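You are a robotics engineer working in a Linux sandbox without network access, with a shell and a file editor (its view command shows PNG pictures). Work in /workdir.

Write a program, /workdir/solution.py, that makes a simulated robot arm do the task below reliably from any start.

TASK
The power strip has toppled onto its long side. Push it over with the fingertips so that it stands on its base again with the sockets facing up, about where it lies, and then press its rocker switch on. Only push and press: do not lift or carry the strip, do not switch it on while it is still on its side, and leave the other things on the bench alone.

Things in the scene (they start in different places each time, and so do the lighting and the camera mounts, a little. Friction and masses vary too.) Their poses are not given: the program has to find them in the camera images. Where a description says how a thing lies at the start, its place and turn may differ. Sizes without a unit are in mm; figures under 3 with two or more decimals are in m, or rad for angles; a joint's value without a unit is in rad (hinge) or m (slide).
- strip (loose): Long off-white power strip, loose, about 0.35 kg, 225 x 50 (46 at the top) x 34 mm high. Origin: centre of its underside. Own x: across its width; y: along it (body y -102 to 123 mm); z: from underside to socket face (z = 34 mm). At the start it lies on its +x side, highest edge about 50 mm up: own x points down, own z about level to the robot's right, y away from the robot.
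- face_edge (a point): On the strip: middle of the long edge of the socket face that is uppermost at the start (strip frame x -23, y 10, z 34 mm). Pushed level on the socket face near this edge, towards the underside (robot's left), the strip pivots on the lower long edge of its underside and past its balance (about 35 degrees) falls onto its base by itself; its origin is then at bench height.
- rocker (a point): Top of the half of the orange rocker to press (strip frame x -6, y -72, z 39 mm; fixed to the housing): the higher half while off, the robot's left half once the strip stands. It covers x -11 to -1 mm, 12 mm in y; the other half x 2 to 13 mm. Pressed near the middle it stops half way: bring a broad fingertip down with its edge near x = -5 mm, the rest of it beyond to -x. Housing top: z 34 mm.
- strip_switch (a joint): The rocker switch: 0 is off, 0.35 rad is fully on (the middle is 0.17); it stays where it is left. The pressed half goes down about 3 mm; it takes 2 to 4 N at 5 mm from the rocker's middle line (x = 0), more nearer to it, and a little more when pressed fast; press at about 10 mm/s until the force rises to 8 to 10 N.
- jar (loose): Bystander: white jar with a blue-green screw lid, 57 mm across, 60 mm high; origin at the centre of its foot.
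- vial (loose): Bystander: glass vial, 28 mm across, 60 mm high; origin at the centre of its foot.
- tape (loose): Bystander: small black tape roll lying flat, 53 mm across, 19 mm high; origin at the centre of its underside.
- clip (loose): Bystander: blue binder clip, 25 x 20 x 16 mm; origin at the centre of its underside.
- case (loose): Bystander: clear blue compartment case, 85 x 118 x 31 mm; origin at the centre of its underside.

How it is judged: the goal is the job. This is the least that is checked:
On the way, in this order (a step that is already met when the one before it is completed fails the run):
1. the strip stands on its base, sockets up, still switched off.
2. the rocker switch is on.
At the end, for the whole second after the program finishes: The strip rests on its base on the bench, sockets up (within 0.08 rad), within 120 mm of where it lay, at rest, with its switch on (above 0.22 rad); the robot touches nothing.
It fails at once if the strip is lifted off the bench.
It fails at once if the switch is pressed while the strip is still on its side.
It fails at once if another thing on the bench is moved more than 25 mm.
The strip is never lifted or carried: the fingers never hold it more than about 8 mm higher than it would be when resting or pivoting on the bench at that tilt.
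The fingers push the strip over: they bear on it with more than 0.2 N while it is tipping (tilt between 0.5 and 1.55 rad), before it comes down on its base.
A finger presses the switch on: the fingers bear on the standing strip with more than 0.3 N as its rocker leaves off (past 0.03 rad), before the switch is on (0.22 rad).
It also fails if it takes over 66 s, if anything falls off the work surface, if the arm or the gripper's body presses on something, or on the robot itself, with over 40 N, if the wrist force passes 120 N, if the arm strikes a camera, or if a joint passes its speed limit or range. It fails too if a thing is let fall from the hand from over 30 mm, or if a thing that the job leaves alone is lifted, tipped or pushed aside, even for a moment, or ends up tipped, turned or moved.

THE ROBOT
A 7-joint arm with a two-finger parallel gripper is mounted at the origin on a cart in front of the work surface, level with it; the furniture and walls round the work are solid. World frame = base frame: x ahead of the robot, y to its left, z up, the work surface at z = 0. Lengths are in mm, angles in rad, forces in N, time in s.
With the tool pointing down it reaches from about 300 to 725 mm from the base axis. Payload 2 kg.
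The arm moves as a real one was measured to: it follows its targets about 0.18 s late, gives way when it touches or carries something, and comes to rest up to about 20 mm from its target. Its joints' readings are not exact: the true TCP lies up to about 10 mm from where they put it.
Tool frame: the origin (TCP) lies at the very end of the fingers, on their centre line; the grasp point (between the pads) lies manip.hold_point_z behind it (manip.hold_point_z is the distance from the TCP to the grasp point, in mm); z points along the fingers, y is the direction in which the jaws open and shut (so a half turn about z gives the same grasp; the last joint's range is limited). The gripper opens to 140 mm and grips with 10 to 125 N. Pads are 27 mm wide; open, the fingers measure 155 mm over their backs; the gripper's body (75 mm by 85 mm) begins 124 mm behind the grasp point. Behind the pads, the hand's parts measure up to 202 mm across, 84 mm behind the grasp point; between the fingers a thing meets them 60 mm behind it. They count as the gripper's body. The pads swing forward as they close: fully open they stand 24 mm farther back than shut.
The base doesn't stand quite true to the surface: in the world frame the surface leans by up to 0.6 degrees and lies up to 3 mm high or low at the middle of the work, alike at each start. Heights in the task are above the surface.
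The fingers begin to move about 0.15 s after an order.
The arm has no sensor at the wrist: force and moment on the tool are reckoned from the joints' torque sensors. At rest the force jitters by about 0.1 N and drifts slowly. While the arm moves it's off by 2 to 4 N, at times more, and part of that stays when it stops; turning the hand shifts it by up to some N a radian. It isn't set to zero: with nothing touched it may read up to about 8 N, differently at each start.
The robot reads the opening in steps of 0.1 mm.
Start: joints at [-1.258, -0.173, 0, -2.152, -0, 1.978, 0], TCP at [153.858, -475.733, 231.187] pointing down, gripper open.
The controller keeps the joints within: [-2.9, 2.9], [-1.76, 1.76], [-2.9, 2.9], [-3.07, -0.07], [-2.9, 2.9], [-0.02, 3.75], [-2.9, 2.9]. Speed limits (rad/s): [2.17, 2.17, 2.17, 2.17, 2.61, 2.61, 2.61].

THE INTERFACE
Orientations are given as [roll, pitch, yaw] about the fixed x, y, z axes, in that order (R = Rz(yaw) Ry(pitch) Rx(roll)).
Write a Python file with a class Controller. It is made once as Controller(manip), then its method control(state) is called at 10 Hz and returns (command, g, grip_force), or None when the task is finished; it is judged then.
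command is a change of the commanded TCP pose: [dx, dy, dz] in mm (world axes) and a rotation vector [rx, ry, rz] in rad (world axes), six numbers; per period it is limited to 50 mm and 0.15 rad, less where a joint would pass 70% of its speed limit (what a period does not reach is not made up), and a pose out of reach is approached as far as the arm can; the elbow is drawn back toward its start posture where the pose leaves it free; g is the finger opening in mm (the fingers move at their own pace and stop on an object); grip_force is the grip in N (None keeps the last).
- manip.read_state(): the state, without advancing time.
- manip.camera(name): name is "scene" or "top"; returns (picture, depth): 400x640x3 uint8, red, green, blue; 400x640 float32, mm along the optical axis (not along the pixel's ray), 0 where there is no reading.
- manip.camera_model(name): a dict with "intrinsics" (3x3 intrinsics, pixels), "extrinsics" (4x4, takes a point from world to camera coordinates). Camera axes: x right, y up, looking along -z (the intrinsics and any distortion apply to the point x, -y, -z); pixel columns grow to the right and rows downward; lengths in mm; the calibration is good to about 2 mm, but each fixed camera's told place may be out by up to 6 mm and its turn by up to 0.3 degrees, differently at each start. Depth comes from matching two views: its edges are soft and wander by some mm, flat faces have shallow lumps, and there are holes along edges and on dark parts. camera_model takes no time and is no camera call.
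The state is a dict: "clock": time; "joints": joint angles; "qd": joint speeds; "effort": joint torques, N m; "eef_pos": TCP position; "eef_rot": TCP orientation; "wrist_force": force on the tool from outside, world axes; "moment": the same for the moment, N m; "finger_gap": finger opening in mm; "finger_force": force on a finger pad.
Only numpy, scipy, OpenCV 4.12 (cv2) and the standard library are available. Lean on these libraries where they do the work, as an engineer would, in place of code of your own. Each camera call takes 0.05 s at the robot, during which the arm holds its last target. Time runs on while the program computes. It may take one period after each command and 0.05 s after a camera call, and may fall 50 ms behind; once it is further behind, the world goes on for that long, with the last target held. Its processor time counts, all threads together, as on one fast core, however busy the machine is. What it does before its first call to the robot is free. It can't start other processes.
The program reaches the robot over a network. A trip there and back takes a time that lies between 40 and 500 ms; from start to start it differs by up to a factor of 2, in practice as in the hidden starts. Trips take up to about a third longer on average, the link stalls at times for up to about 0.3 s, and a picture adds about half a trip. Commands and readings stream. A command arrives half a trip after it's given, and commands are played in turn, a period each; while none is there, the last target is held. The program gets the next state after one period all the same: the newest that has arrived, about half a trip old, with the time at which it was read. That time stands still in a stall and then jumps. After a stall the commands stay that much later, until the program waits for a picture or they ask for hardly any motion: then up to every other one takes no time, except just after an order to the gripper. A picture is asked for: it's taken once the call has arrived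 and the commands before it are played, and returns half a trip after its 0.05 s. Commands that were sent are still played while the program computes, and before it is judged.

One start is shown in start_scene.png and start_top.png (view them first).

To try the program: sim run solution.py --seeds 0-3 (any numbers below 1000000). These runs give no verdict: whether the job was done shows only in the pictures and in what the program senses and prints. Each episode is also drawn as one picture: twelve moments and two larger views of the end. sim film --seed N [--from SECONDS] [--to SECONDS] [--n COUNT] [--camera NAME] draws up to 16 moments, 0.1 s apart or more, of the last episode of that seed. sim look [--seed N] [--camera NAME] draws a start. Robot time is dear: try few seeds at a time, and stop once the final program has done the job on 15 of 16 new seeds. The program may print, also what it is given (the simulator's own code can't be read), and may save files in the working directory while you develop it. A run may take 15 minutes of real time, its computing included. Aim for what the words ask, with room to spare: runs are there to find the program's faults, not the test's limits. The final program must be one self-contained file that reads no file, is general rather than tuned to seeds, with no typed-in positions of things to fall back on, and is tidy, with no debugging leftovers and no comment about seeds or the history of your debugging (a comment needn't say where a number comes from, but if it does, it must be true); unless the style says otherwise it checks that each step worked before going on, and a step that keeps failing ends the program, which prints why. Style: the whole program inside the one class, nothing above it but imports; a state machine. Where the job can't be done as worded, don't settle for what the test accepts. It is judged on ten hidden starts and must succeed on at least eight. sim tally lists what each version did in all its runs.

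View /workdir/start_scene.png

View /workdir/start_top.png

```bash
cd /workdir; ls -la; sim --help; sim run --help; sim film --help; sim look --help; nproc; python3 -c "import matplotlib; print('mpl')"
```

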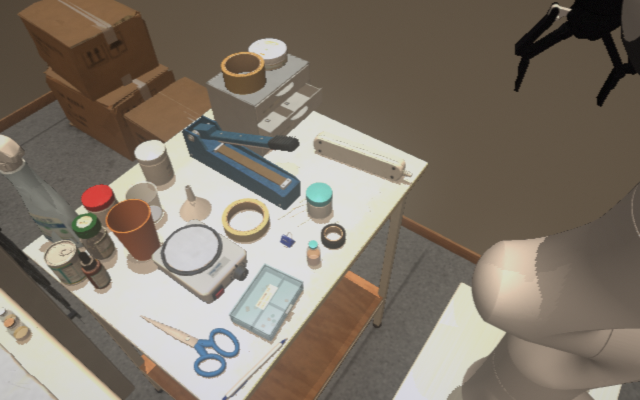

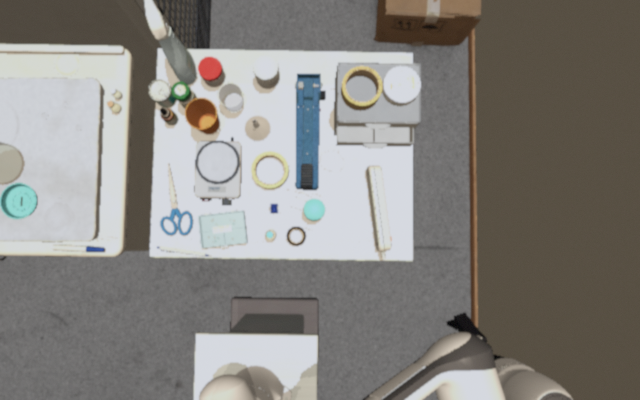

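```text
total 596
drwxr-xr-x  3 agent agent   4096 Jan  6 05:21 .
drwxr-xr-x 23 root  root    4096 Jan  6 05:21 ..
drwxr-xr-x  2 agent agent   4096 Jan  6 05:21 pics
-rw-r--r--  1 agent agent 310946 Jan  1  1970 start_scene.png
-rw-r--r--  1 agent agent 286460 Jan  1  1970 start_top.png
usage: sim [-h] {run,look,film,tally} ...

positional arguments:
  {run,look,film,tally}

options:
  -h, --help            show this help message and exit
usage: sim run [-h] [--seeds SEEDS] [--film] program

positional arguments:
  program

options:
  -h, --help     show this help message and exit
  --seeds SEEDS
  --film
usage: sim film [-h] [--seed SEED] [--from START] [--to STOP] [--n N]
                [--camera CAMERA]

options:
  -h, --help       show this help message and exit
  --seed SEED
  --from START
  --to STOP
  --n N
  --camera CAMERA
usage: sim look [-h] [--seed SEED] [--camera CAMERA]

options:
  -h, --help       show this help message and exit
  --seed SEED
  --camera CAMERA
4
Traceback (most recent call last):
  File "<string>", line 1, in <module>
    import matplotlib; print('mpl')
    ^^^^^^^^^^^^^^^^^
ModuleNotFoundError: No module named 'matplotlib'
```

```bash
cd /workdir; mkdir -p data; cat > cap.py <<'E'
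import numpy as np, pickle, time, os
class Controller:
    def __init__(s, m):
        s.m=m
    def control(s, st):
        d={'st':st}
        for c in ('scene','top'):
            d[c]=[s.m.camera(c) for _ in range(3)]
            d[c+'_m']=s.m.camera_model(c)
        print(st, s.m.read_state()['clock'], s.m.hold_point_z, d['scene_m'], d['top_m'], [a for a in dir(s.m) if not a.startswith('_')])
        n=len(os.listdir('/workdir/data'))
        pickle.dump(d,open('/workdir/data/c%d_%d.pkl'%(n,np.random.default_rng().integers(1e6)),'wb'))
        return None
E
sim run cap.py --seeds 0-5; ls data pics
```

```text
seed 0: ran (2.13 s)
  peaks (forces smoothed over 0.04 s; joint_speed as a share of its limit): {'wrist_N': 0.04, 'joint_speed': 0.0}
  printed:
    {'clock': 0.0, 'joints': array([-1.25800193e+00, -1.67859947e-01,  3.87260862e-06, -2.15108215e+00,
           -7.33745542e-08,  1.97846432e+00,  3.64332878e-06]), 'qd': array([-8.76575588e-04,  2.32048538e-04, -6.12430386e-04, -6.36213820e-05,
            3.24034550e-04,  1.29249381e-03,  2.22092865e-04]), 'effort': array([-1.48612294e+00, -2.80101489e+01, -1.67502743e+00,  2.63038780e+01,
            2.93257922e-01,  3.32063873e+00, -1.95957274e-02]), 'eef_pos': array([ 153.78283935, -475.4963002 ,  228.72387502]), 'eef_rot': array([ 3.14159192,  0.00475788, -1.25800173]), 'wrist_force': array([ 1.89699093,  2.01063945, -3.26349899]), 'moment': array([ 0.31974288, -0.16310356,  0.08463779]), 'finger_force': 0.0, 'finger_gap': 139.986} 0.8 18.8 {'intrinsics': array([[464.99970072,   0.        , 323.16650792],
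           [  0.        , 464.99970072, 194.50600913],
           [  0.        ,   0.        ,   1.        ]]), 'extrinsics': array([[-8.13845858e-01, -5.80594371e-01, -2.37717386e-02,
             2.76796704e+02],
           [ 4.25840077e-01, -6.23755462e-01,  6.55430662e-01,
            -3.24279831e+02],
           [-3.95367104e-01,  5.23296571e-01,  7.54881151e-01,
            -7.12349520e+02],
           [ 0.00000000e+00,  0.00000000e+00,  0.00000000e+00,
             1.00000000e+00]])} {'intrinsics': array([[520.08217238,   0.        , 310.29324763],
           [  0.        , 520.08217238, 205.0226675 ],
           [  0.        ,   0.        ,   1.        ]]), 'extrinsics': array([[ 2.67373099e-03, -9.99996423e-01,  7.43859091e-05,
            -1.24709848e+02],
           [ 9.96406349e-01,  2.67042958e-03,  8.46596479e-02,
            -4.84035411e+02],
           [-8.46595437e-02, -1.52238532e-04,  9.96409925e-01,
            -1.33349773e+03],
           [ 0.00000000e+00,  0.00000000e+00,  0.00000000e+00,
             1.00000000e+00]])} ['Unreachable', 'camera', 'camera_model', 'hold_point_z', 'read_state']
seed 1: ran (2.24 s)
  peaks (forces smoothed over 0.04 s; joint_speed as a share of its limit): {'wrist_N': 0.04, 'joint_speed': 0.0}
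  printed:
    {'clock': 0.0, 'joints': array([-1.25799952e+00, -1.67857742e-01,  5.17486008e-07, -2.15108454e+00,
            6.06238582e-07,  1.97847068e+00, -1.11194002e-06]), 'qd': array([-0.00075413,  0.00054301,  0.00098508,  0.00066075,  0.00042914,
            0.00065692,  0.00046198]), 'effort': array([  0.38533671, -27.12795426,   0.21060844,  24.13418338,
             0.7205162 ,   2.39541361,  -0.12961206]), 'eef_pos': array([ 153.78295226, -475.49729014,  228.72219414]), 'eef_rot': array([-3.14159218,  0.00475612, -1.25799814]), 'wrist_force': array([-0.15239627, -3.08280278, -0.87299724]), 'moment': array([-0.01104115,  0.00210682, -0.0205058 ]), 'finger_force': 0.0, 'finger_gap': 139.986} 0.9083 18.8 {'intrinsics': array([[464.99970072,   0.        , 323.16650792],
           [  0.        , 464.99970072, 194.50600913],
           [  0.        ,   0.        ,   1.        ]]), 'extrinsics': array([[-7.75762270e-01, -6.30934542e-01, -1.07006623e-02,
             3.04621778e+02],
           [ 4.70489195e-01, -5.89621706e-01,  6.56495363e-01,
            -3.38645335e+02],
           [-4.20514943e-01,  5.04249787e-01,  7.54254158e-01,
            -7.08105689e+02],
           [ 0.00000000e+00,  0.00000000e+00,  0.00000000e+00,
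             1.00000000e+00]])} {'intrinsics': array([[520.08217238,   0.        , 310.29324763],
           [  0.        , 520.08217238, 205.0226675 ],
           [  0.        ,   0.        ,   1.        ]]), 'extrinsics': array([[-1.93265602e-02, -9.99805919e-01,  3.82211720e-03,
            -1.32353271e+02],
           [ 9.98004734e-01, -1.90616332e-02,  6.01930648e-02,
            -4.53541042e+02],
           [-6.01085266e-02,  4.97781595e-03,  9.98179436e-01,
            -1.33982937e+03],
           [ 0.00000000e+00,  0.00000000e+00,  0.00000000e+00,
             1.00000000e+00]])} ['Unreachable', 'camera', 'camera_model', 'hold_point_z', 'read_state']
seed 2: ran (2.12 s)
  peaks (forces smoothed over 0.04 s; joint_speed as a share of its limit): {'wrist_N': 0.04, 'joint_speed': 0.0}
  printed:
    {'clock': 0.0, 'joints': array([-1.25799628e+00, -1.67857660e-01,  2.06480879e-06, -2.15108237e+00,
           -2.01123028e-06,  1.97847261e+00,  4.91391630e-07]), 'qd': array([ 0.00048271,  0.00087709,  0.00058282, -0.00067406,  0.00032578,
            0.00022968,  0.00020315]), 'effort': array([ -0.09096399, -27.8731966 ,  -0.24604345,  25.68807975,
             0.43807725,   2.88058999,  -0.10080981]), 'eef_pos': array([ 153.78496941, -475.49832131,  228.7233423 ]), 'eef_rot': array([ 3.14159046,  0.0047521 , -1.25799394]), 'wrist_force': array([-0.15645396, -0.21607919, -3.11095091]), 'moment': array([ 0.06544202, -0.23648728,  0.01186583]), 'finger_force': 0.0, 'finger_gap': 139.986} 0.7917 18.8 {'intrinsics': array([[464.99970072,   0.        , 323.16650792],
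           [  0.        , 464.99970072, 194.50600913],
           [  0.        ,   0.        ,   1.        ]]), 'extrinsics': array([[-7.86325140e-01, -6.17782151e-01, -6.16349380e-03,
             2.69682363e+02],
           [ 4.64295181e-01, -5.97486664e-01,  6.53788705e-01,
            -3.38470395e+02],
           [-4.07581598e-01,  5.11228815e-01,  7.56652060e-01,
            -7.16936427e+02],
           [ 0.00000000e+00,  0.00000000e+00,  0.00000000e+00,
             1.00000000e+00]])} {'intrinsics': array([[520.08217238,   0.        , 310.29324763],
           [  0.        , 520.08217238, 205.0226675 ],
           [  0.        ,   0.        ,   1.        ]]), 'extrinsics': array([[-2.93486457e-02, -9.99545701e-01, -6.85914046e-03,
            -1.21810332e+02],
           [ 9.96206143e-01, -2.98116432e-02,  8.17593195e-02,
            -4.72467534e+02],
           [-8.19266586e-02, -4.43359256e-03,  9.96628499e-01,
            -1.36075341e+03],
           [ 0.00000000e+00,  0.00000000e+00,  0.00000000e+00,
             1.00000000e+00]])} ['Unreachable', 'camera', 'camera_model', 'hold_point_z', 'read_state']
seed 3: ran (2.07 s)
  peaks (forces smoothed over 0.04 s; joint_speed as a share of its limit): {'wrist_N': 0.04, 'joint_speed': 0.0}
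  printed:
    {'clock': 0.0, 'joints': array([-1.25799862e+00, -1.67858092e-01, -3.38104780e-07, -2.15108264e+00,
            3.84421015e-06,  1.97846941e+00,  1.25001351e-06]), 'qd': array([ 4.56409867e-05,  1.04234880e-03, -8.42136385e-05, -4.79101585e-04,
           -7.98912675e-05, -4.88132172e-04,  9.39579987e-05]), 'effort': array([ -0.97309184, -25.39575221,  -1.1860337 ,  23.50100281,
             0.49750331,   2.49159749,  -0.05047687]), 'eef_pos': array([ 153.78400549, -475.49737645,  228.72315374]), 'eef_rot': array([-3.14158908,  0.00475514, -1.25800172]), 'wrist_force': array([1.30353152, 0.76804694, 1.63213682]), 'moment': array([-0.01588361, -0.09476135,  0.05233758]), 'finger_force': 0.0, 'finger_gap': 139.986} 0.7417 18.8 {'intrinsics': array([[464.99970072,   0.        , 323.16650792],
           [  0.        , 464.99970072, 194.50600913],
           [  0.        ,   0.        ,   1.        ]]), 'extrinsics': array([[-7.71390293e-01, -6.36300824e-01,  8.84747179e-03,
             2.77903543e+02],
           [ 4.86702186e-01, -5.80960087e-01,  6.52385131e-01,
            -3.45281760e+02],
           [-4.09973169e-01,  5.07549641e-01,  7.57835974e-01,
            -7.21754083e+02],
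           [ 0.00000000e+00,  0.00000000e+00,  0.00000000e+00,
             1.00000000e+00]])} {'intrinsics': array([[520.08217238,   0.        , 310.29324763],
           [  0.        , 520.08217238, 205.0226675 ],
           [  0.        ,   0.        ,   1.        ]]), 'extrinsics': array([[-1.24773146e-02, -9.99909848e-01, -4.96100538e-03,
            -1.30759869e+02],
           [ 9.97616385e-01, -1.27851280e-02,  6.78092152e-02,
            -4.66023503e+02],
           [-6.78665292e-02, -4.10310334e-03,  9.97685972e-01,
            -1.36117708e+03],
           [ 0.00000000e+00,  0.00000000e+00,  0.00000000e+00,
             1.00000000e+00]])} ['Unreachable', 'camera', 'camera_model', 'hold_point_z', 'read_state']
seed 4: ran (2.08 s)
  peaks (forces smoothed over 0.04 s; joint_speed as a share of its limit): {'wrist_N': 0.04, 'joint_speed': 0.0}
  printed:
    {'clock': 0.0, 'joints': array([-1.25799895e+00, -1.67857641e-01,  1.38544771e-06, -2.15108071e+00,
            1.10809051e-06,  1.97846925e+00, -3.97074083e-06]), 'qd': array([-2.81345139e-04,  2.06996015e-04, -3.03380560e-04,  1.33855662e-04,
            2.41248070e-04, -1.46388972e-04,  9.17869968e-05]), 'effort': array([  1.74021287, -26.69377569,   1.50765696,  24.70827138,
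             1.55671546,   2.74855115,   0.08258623]), 'eef_pos': array([ 153.78409934, -475.49810707,  228.72382276]), 'eef_rot': array([-3.14159185,  0.00475382, -1.25799406]), 'wrist_force': array([-4.12116416, -1.04813356, -0.8422435 ]), 'moment': array([-0.18492615,  0.58182963,  0.20845318]), 'finger_force': 0.0, 'finger_gap': 139.986} 0.75 18.8 {'intrinsics': array([[464.99970072,   0.        , 323.16650792],
           [  0.        , 464.99970072, 194.50600913],
           [  0.        ,   0.        ,   1.        ]]), 'extrinsics': array([[-7.89387293e-01, -6.13895268e-01, -5.49246241e-04,
             2.90709649e+02],
           [ 4.65182056e-01, -5.98745314e-01,  6.52004374e-01,
            -3.41071233e+02],
           [-4.00591259e-01,  5.14428468e-01,  7.58215005e-01,
            -7.36939260e+02],
           [ 0.00000000e+00,  0.00000000e+00,  0.00000000e+00,
             1.00000000e+00]])} {'intrinsics': array([[520.08217238,   0.        , 310.29324763],
           [  0.        , 520.08217238, 205.0226675 ],
           [  0.        ,   0.        ,   1.        ]]), 'extrinsics': array([[-3.29327391e-02, -9.99448756e-01,  4.19756099e-03,
            -1.29489644e+02],
           [ 9.95688420e-01, -3.24438548e-02,  8.69020509e-02,
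            -4.92912479e+02],
           [-8.67179616e-02,  7.04138544e-03,  9.96208017e-01,
            -1.32344583e+03],
           [ 0.00000000e+00,  0.00000000e+00,  0.00000000e+00,
             1.00000000e+00]])} ['Unreachable', 'camera', 'camera_model', 'hold_point_z', 'read_state']
seed 5: ran (2.25 s)
  peaks (forces smoothed over 0.04 s; joint_speed as a share of its limit): {'wrist_N': 0.04, 'joint_speed': 0.0}
  printed:
    {'clock': 0.0, 'joints': array([-1.25799844e+00, -1.67860192e-01,  7.59883863e-07, -2.15108631e+00,
            1.56511333e-06,  1.97846623e+00, -4.69940850e-06]), 'qd': array([-4.49946958e-04, -1.63402320e-04,  3.35650417e-04, -7.66742729e-05,
            2.89190613e-04, -1.03471927e-03, -3.93682546e-04]), 'effort': array([  0.47278914, -26.24375728,   0.22358624,  23.52894348,
             0.94757119,   1.81304628,  -0.32772433]), 'eef_pos': array([ 153.7832032 , -475.49503279,  228.72219891]), 'eef_rot': array([-3.14159132,  0.00475989, -1.25799361]), 'wrist_force': array([-0.22020095, -2.11738668, -0.65999773]), 'moment': array([-0.75325586,  0.14852018, -0.21938371]), 'finger_force': 0.0, 'finger_gap': 139.986} 0.925 18.8 {'intrinsics': array([[464.99970072,   0.        , 323.16650792],
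           [  0.        , 464.99970072, 194.50600913],
           [  0.        ,   0.        ,   1.        ]]), 'extrinsics': array([[-7.77943442e-01, -6.28175557e-01, -1.41234333e-02,
             3.05075463e+02],
           [ 4.52287525e-01, -5.75440729e-01,  6.81398534e-01,
            -3.50224864e+02],
           [-4.36165102e-01,  5.23701668e-01,  7.31776309e-01,
            -7.04133294e+02],
           [ 0.00000000e+00,  0.00000000e+00,  0.00000000e+00,
             1.00000000e+00]])} {'intrinsics': array([[520.08217238,   0.        , 310.29324763],
           [  0.        , 520.08217238, 205.0226675 ],
           [  0.        ,   0.        ,   1.        ]]), 'extrinsics': array([[-1.98608245e-02, -9.99802624e-01,  5.10267098e-04,
            -1.29765651e+02],
           [ 9.95493583e-01, -1.97278878e-02,  9.27541705e-02,
            -4.76174348e+02],
           [-9.27257966e-02,  2.35014193e-03,  9.95688909e-01,
            -1.35323959e+03],
           [ 0.00000000e+00,  0.00000000e+00,  0.00000000e+00,
             1.00000000e+00]])} ['Unreachable', 'camera', 'camera_model', 'hold_point_z', 'read_state']
6 run
data:
c0_568984.pkl
c1_389592.pkl
c2_390930.pkl
c3_877339.pkl
c4_105752.pkl
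c5_764989.pkl

pics:
```

```bash
cd /workdir; cat > v.py <<'E'
import numpy as np,pickle,glob,cv2
def cloud(dep,m):
    K=m['intrinsics'];E=np.linalg.inv(m['extrinsics'])
    v,u=np.mgrid[:400,:640]
    P=np.stack([(u-K[0,2])/K[0,0]*dep,-(v-K[1,2])/K[1,1]*dep,-dep],-1)
    return P@E[:3,:3].T+E[:3,3]
if __name__=='__main__':
  rows=[]
  for f in sorted(glob.glob('data/c*.pkl')):
    d=pickle.load(open(f,'rb'));r=[]
    for c,(x0,y0) in (('scene',(280,80)),('top',(290,120))):
        im,dep=d[c][0];P=cloud(dep,d[c+'_m'])
        h=cv2.applyColorMap(np.clip((P[...,2]+10)*3,0,255).astype('u1'),cv2.COLORMAP_TURBO);h[dep==0]=0
        for a in (im[...,::-1],h): r.append(cv2.resize(a[y0:y0+150,x0:x0+170],None,fx=2.6,fy=2.6,interpolation=cv2.INTER_CUBIC))
        print(c,np.linalg.inv(d[c+'_m']['extrinsics'])[:3,3], np.median(np.abs(d[c][0][1]-d[c][1][1])))
    rows.append(np.hstack(r))
  cv2.imwrite('a.png',np.vstack(rows[:3]));cv2.imwrite('b.png',np.vstack(rows[3:]))
E
python3 v.py
```

View /workdir/a.png

View /workdir/b.png

```text
scene [ 86.5216742  342.5613575  769.76915109] 2.4924316
top [ 370.90278583 -142.29130098 1388.97926354] 4.118103
scene [ 97.87402944 349.58590504 759.67040698] 2.5498657
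top [ 369.54300478 -134.30339298 1365.19601607] 4.02124
scene [ 76.99810135 330.89196297 765.42173146] 2.4797974
top [ 355.61811111 -141.87305312 1393.95874019] 4.2023926
scene [ 81.72163222 331.20535329 756.86210886] 2.441925
top [ 369.7360879  -123.61982935 1369.69791653] 4.1361084
scene [ 92.93129417 353.3530104  781.29801227] 2.5849915
top [ 371.75627467 -136.09135256 1361.80599091] 4.090637
scene [ 88.61542267 358.86307811 758.21948449] 2.6124268
top [ 345.97103583 -135.95364735 1391.63902507] 4.1367188
```

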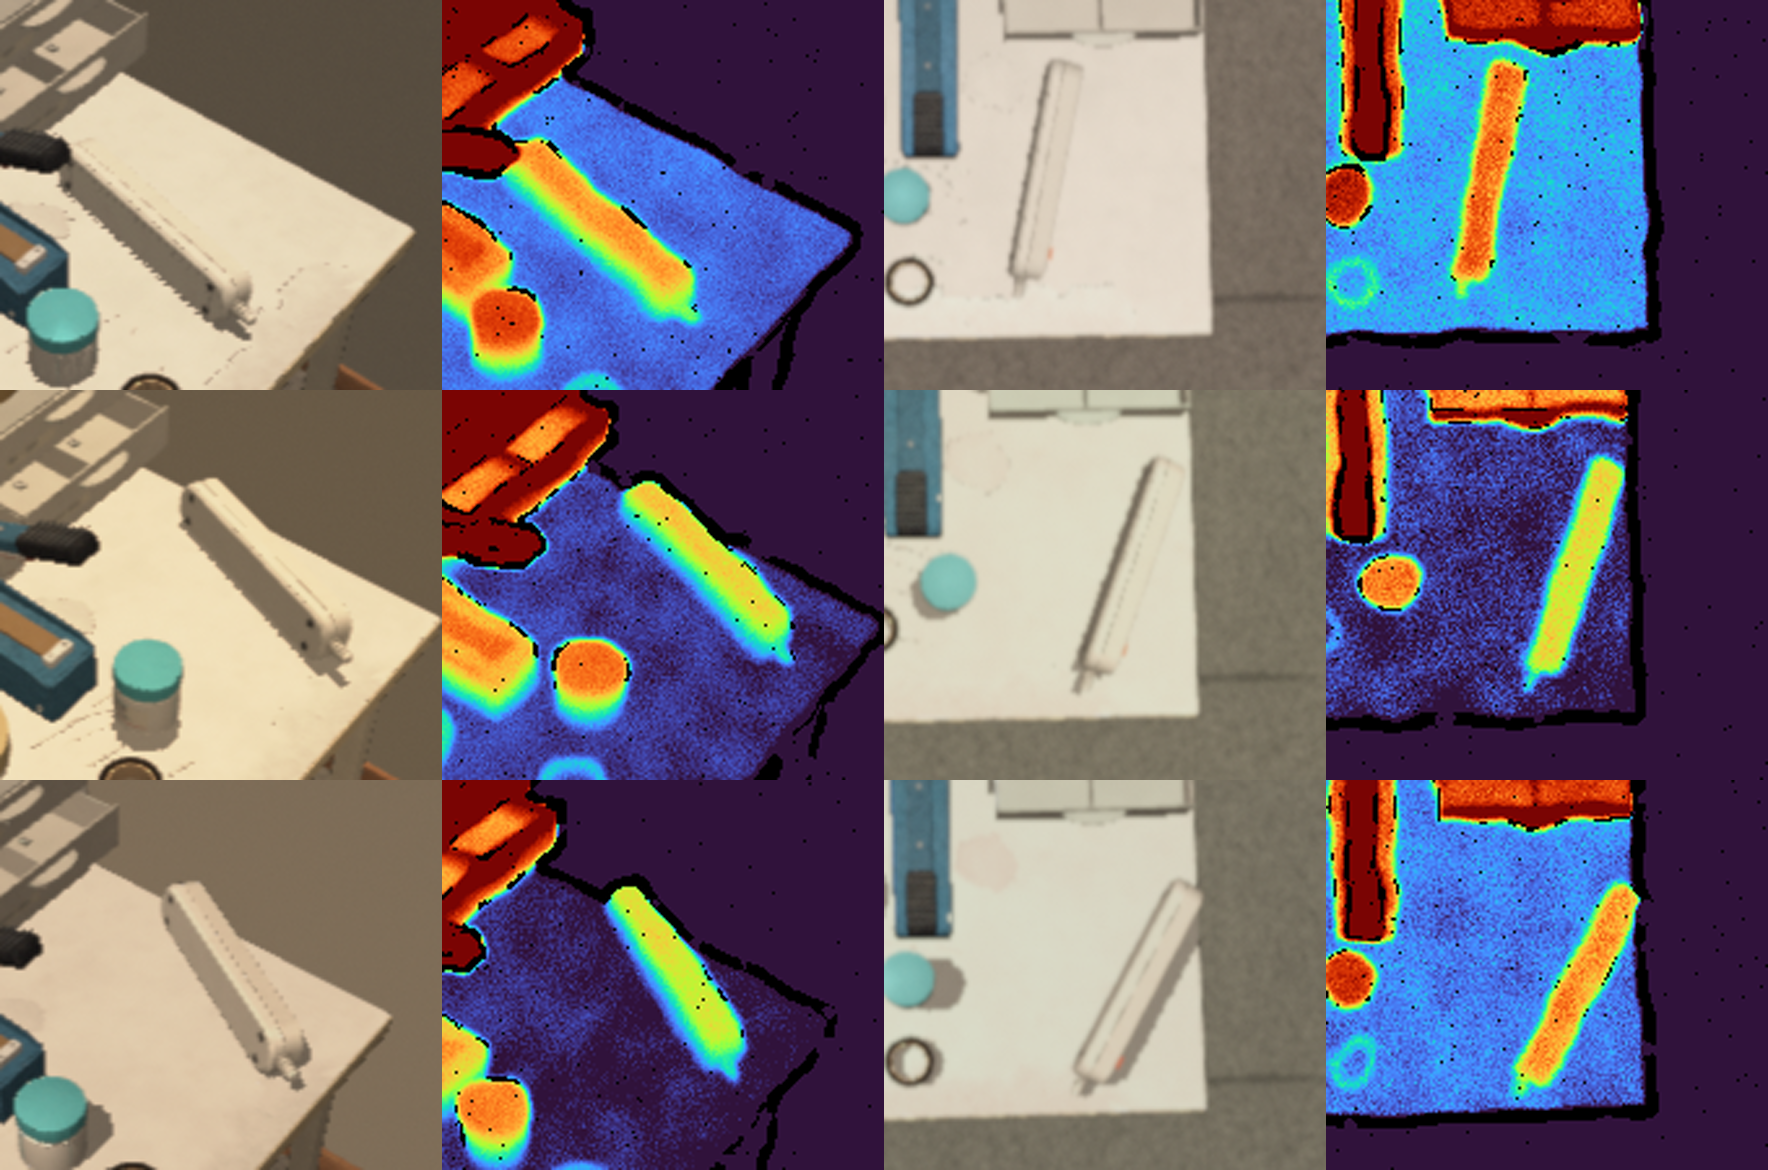

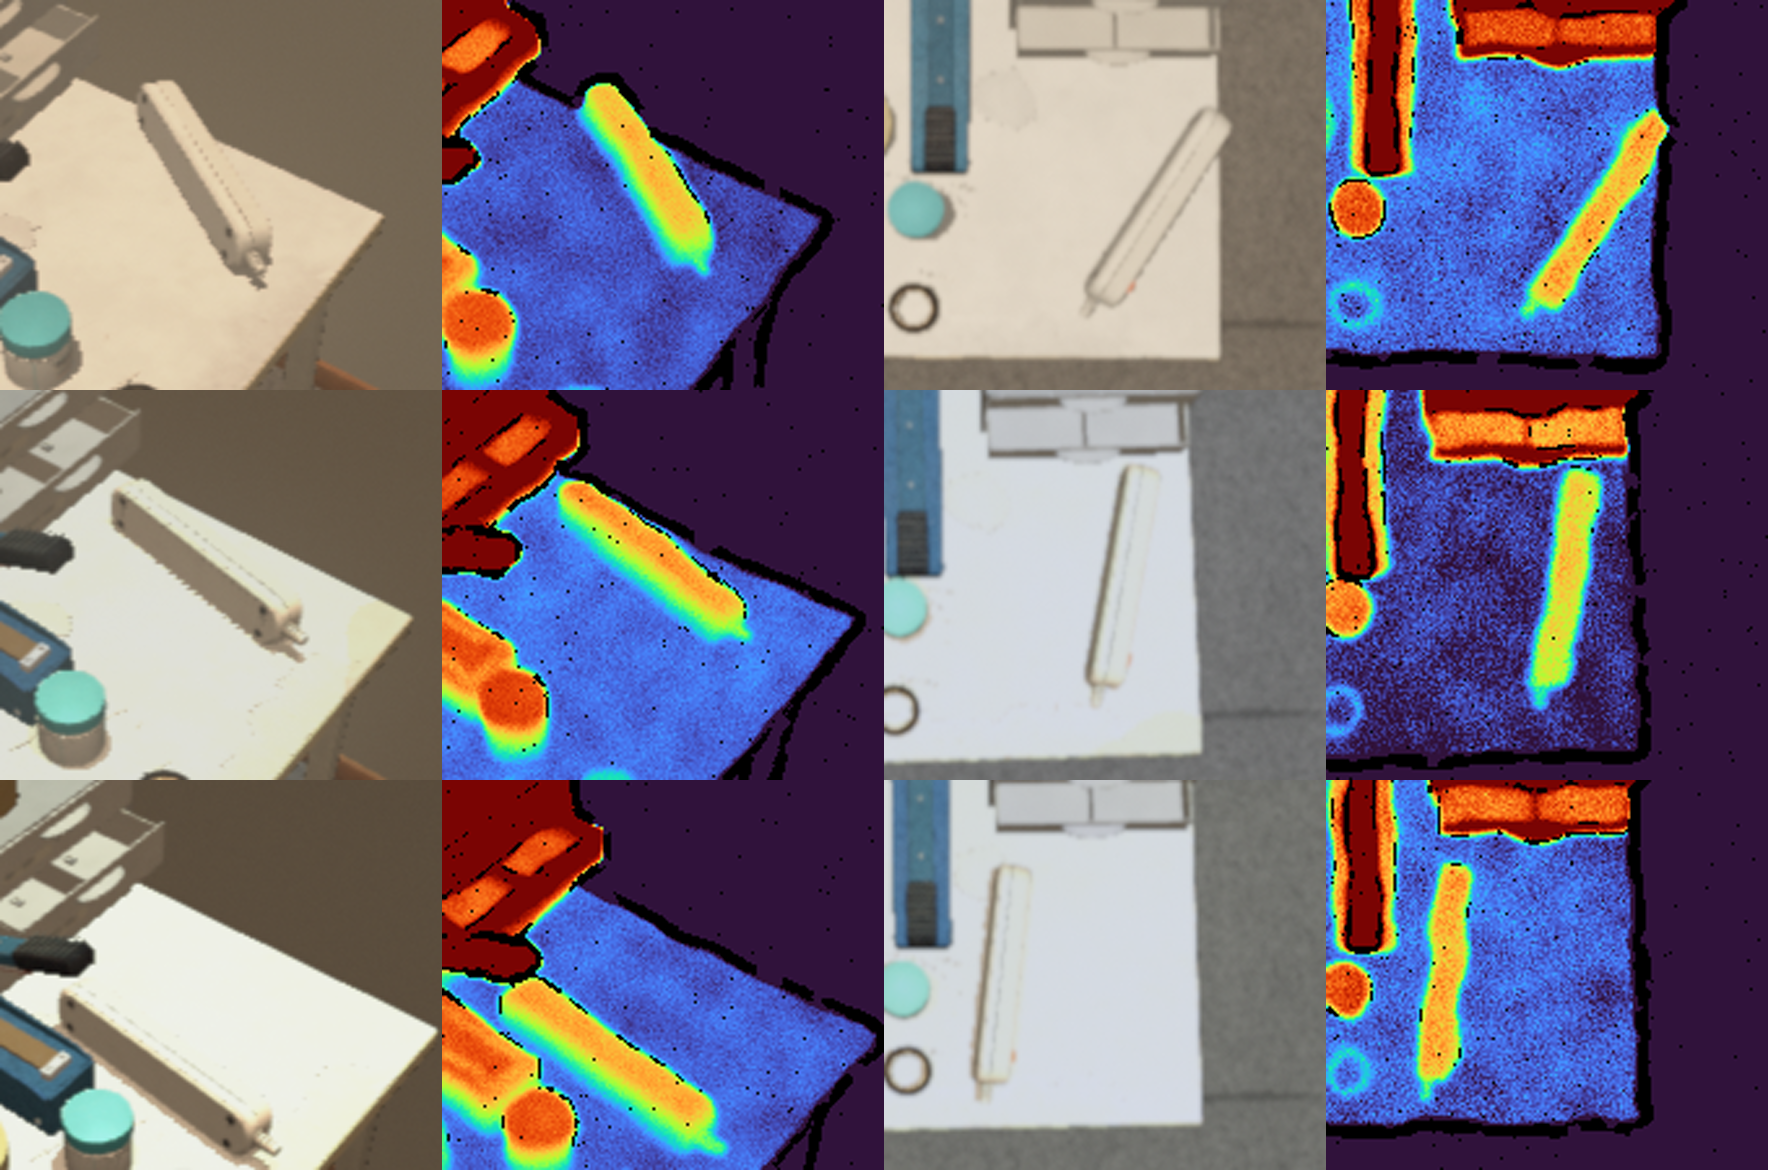

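```bash
cd /workdir; cat > p.py <<'E'
import numpy as np,pickle,glob,cv2,time
from v import cloud
def plane(P,ok):
    q=P[ok&(np.abs(P[...,2])<25)&(P[...,0]>300)&(P[...,0]<725)&(np.abs(P[...,1]+100)<350)][::5]
    A=np.c_[q[:,:2],np.ones(len(q))];c=np.array([0,0,np.median(q[:,2])])
    for t in (12,8,6,6):
        k=np.abs(q[:,2]-A@c)<t;c=np.linalg.lstsq(A[k],q[k,2],rcond=None)[0]
    return c
rows=[]
for f in sorted(glob.glob('data/c*.pkl')):
    d=pickle.load(open(f,'rb'));r=[]
    for c in ('top','scene'):
        im,dep=d[c][0];ok=dep>0
        dep=cv2.medianBlur(dep,3)
        P=cloud(dep,d[c+'_m']);pl=plane(P,ok);H=P[...,2]-P[...,:2]@pl[:2]-pl[2]
        print(f,c,pl[:2].round(4),(pl@[450,-250,1]).round(1))
        G=np.full((250,250),-20.,'f4');i=((800-P[...,0])/2).astype(int);j=((50-P[...,1])/2).astype(int)
        k=ok&(i>=0)&(i<250)&(j>=0)&(j<250);np.maximum.at(G,(i[k],j[k]),H[k])
        G=cv2.dilate(G,np.ones((2,2)))
        r.append(cv2.resize(cv2.applyColorMap(np.clip((G+20)*1.3,0,255).astype('u1'),cv2.COLORMAP_TURBO),None,fx=1.8,fy=1.8))
        if c=='top':
            m=(ok&(H>25)&(H<200)).astype('u1');n,L=cv2.connectedComponents(m)
            for a in range(1,n):
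                q=P[L==a]
                if len(q)>150 and abs(q[:,1].mean()+200)<200:
                    rc=cv2.minAreaRect(q[:,:2].astype('f4'));print('   ',np.round(rc[0]),np.round(rc[1]),round(rc[2]),np.percentile(H[L==a],[50,75,98]).round())
    rows.append(np.hstack(r))
cv2.imwrite('a.png',np.vstack([np.hstack(rows[i:i+2]) for i in (0,2,4)]))
E
python3 p.py
```

View /workdir/a.png

```text
data/c0_568984.pkl top [0.0046 0.0014] 8.1
    [831. -23.] [69. 66.] 6 [83. 86. 89.]
    [ 748. -304.] [212. 246.] 90 [157. 181. 197.]
    [ 676. -133.] [ 79. 325.] 89 [ 70. 112. 187.]
    [ 512. -248.] [ 39. 227.] 79 [45. 48. 51.]
    [ 486. -101.] [54. 54.] 84 [59. 61. 63.]
    [ 30. -43.] [144.  40.] 49 [ 84. 126. 192.]
data/c0_568984.pkl scene [0.0102 0.0007] 0.6
data/c1_389592.pkl top [0.0063 0.0064] -7.1
    [837.  -4.] [81. 74.] 72 [81. 84. 86.]
    [ 733. -286.] [200. 219.] 90 [157. 182. 198.]
    [ 675. -122.] [332.  80.] 0 [ 69. 108. 189.]
    [ 488. -337.] [ 41. 235.] 69 [46. 48. 50.]
    [ 481. -151.] [62. 54.] 88 [59. 60. 63.]
    [ 25. -26.] [151.  43.] 52 [ 86. 129. 194.]
data/c1_389592.pkl scene [0.0093 0.0066] -6.1
data/c2_390930.pkl top [0.0087 0.0045] 2.7
    [850. -14.] [81. 79.] 41 [78. 80. 83.]
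    [ 754. -291.] [244. 203.] 3 [156. 183. 198.]
    [ 682. -130.] [335.  79.] 0 [ 73. 115. 191.]
    [ 476. -337.] [ 42. 231.] 59 [46. 49. 52.]
    [ 492. -104.] [56. 53.] 47 [59. 61. 63.]
    [ 34. -33.] [143.  41.] 50 [ 82. 120. 193.]
data/c2_390930.pkl scene [0.0075 0.0092] -8.9
data/c3_877339.pkl top [0.0074 0.0044] 0.1
    [836. -17.] [62. 65.] 22 [82. 83. 86.]
    [ 757. -305.] [219. 247.] 88 [156. 180. 197.]
    [ 680. -134.] [329.  81.] 1 [ 71. 113. 189.]
    [ 492. -343.] [ 39. 240.] 58 [46. 48. 51.]
    [ 494. -101.] [51. 49.] 1 [57. 59. 61.]
    [ 46. -24.] [131.  34.] 59 [ 82. 115. 187.]
data/c3_877339.pkl scene [0.0027 0.0086] -2.2
data/c4_105752.pkl top [0.0029 0.0049] -6.7
    [840. -10.] [92. 67.] 20 [82. 85. 87.]
    [ 744. -305.] [227. 243.] 87 [157. 180. 198.]
    [ 652. -126.] [ 87. 374.] 88 [ 67. 107. 188.]
    [ 509. -332.] [ 41. 239.] 79 [46. 49. 53.]
    [ 42. -15.] [139.  33.] 69 [ 71. 107. 167.]
data/c4_105752.pkl scene [0.0048 0.0029] 1.4
data/c5_764989.pkl top [0.0043 0.0037] -0.5
    [839.  -9.] [87. 65.] 43 [80. 83. 86.]
    [ 744. -303.] [217. 236.] 89 [156. 180. 198.]
    [ 675. -131.] [ 80. 332.] 90 [ 71. 115. 189.]
    [ 500. -206.] [ 42. 226.] 84 [47. 49. 51.]
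    [ 488. -104.] [56. 52.] 57 [58. 61. 64.]
    [ 36. -30.] [134.  37.] 48 [ 84. 116. 189.]
data/c5_764989.pkl scene [0.0051 0.0027] -0.4
```

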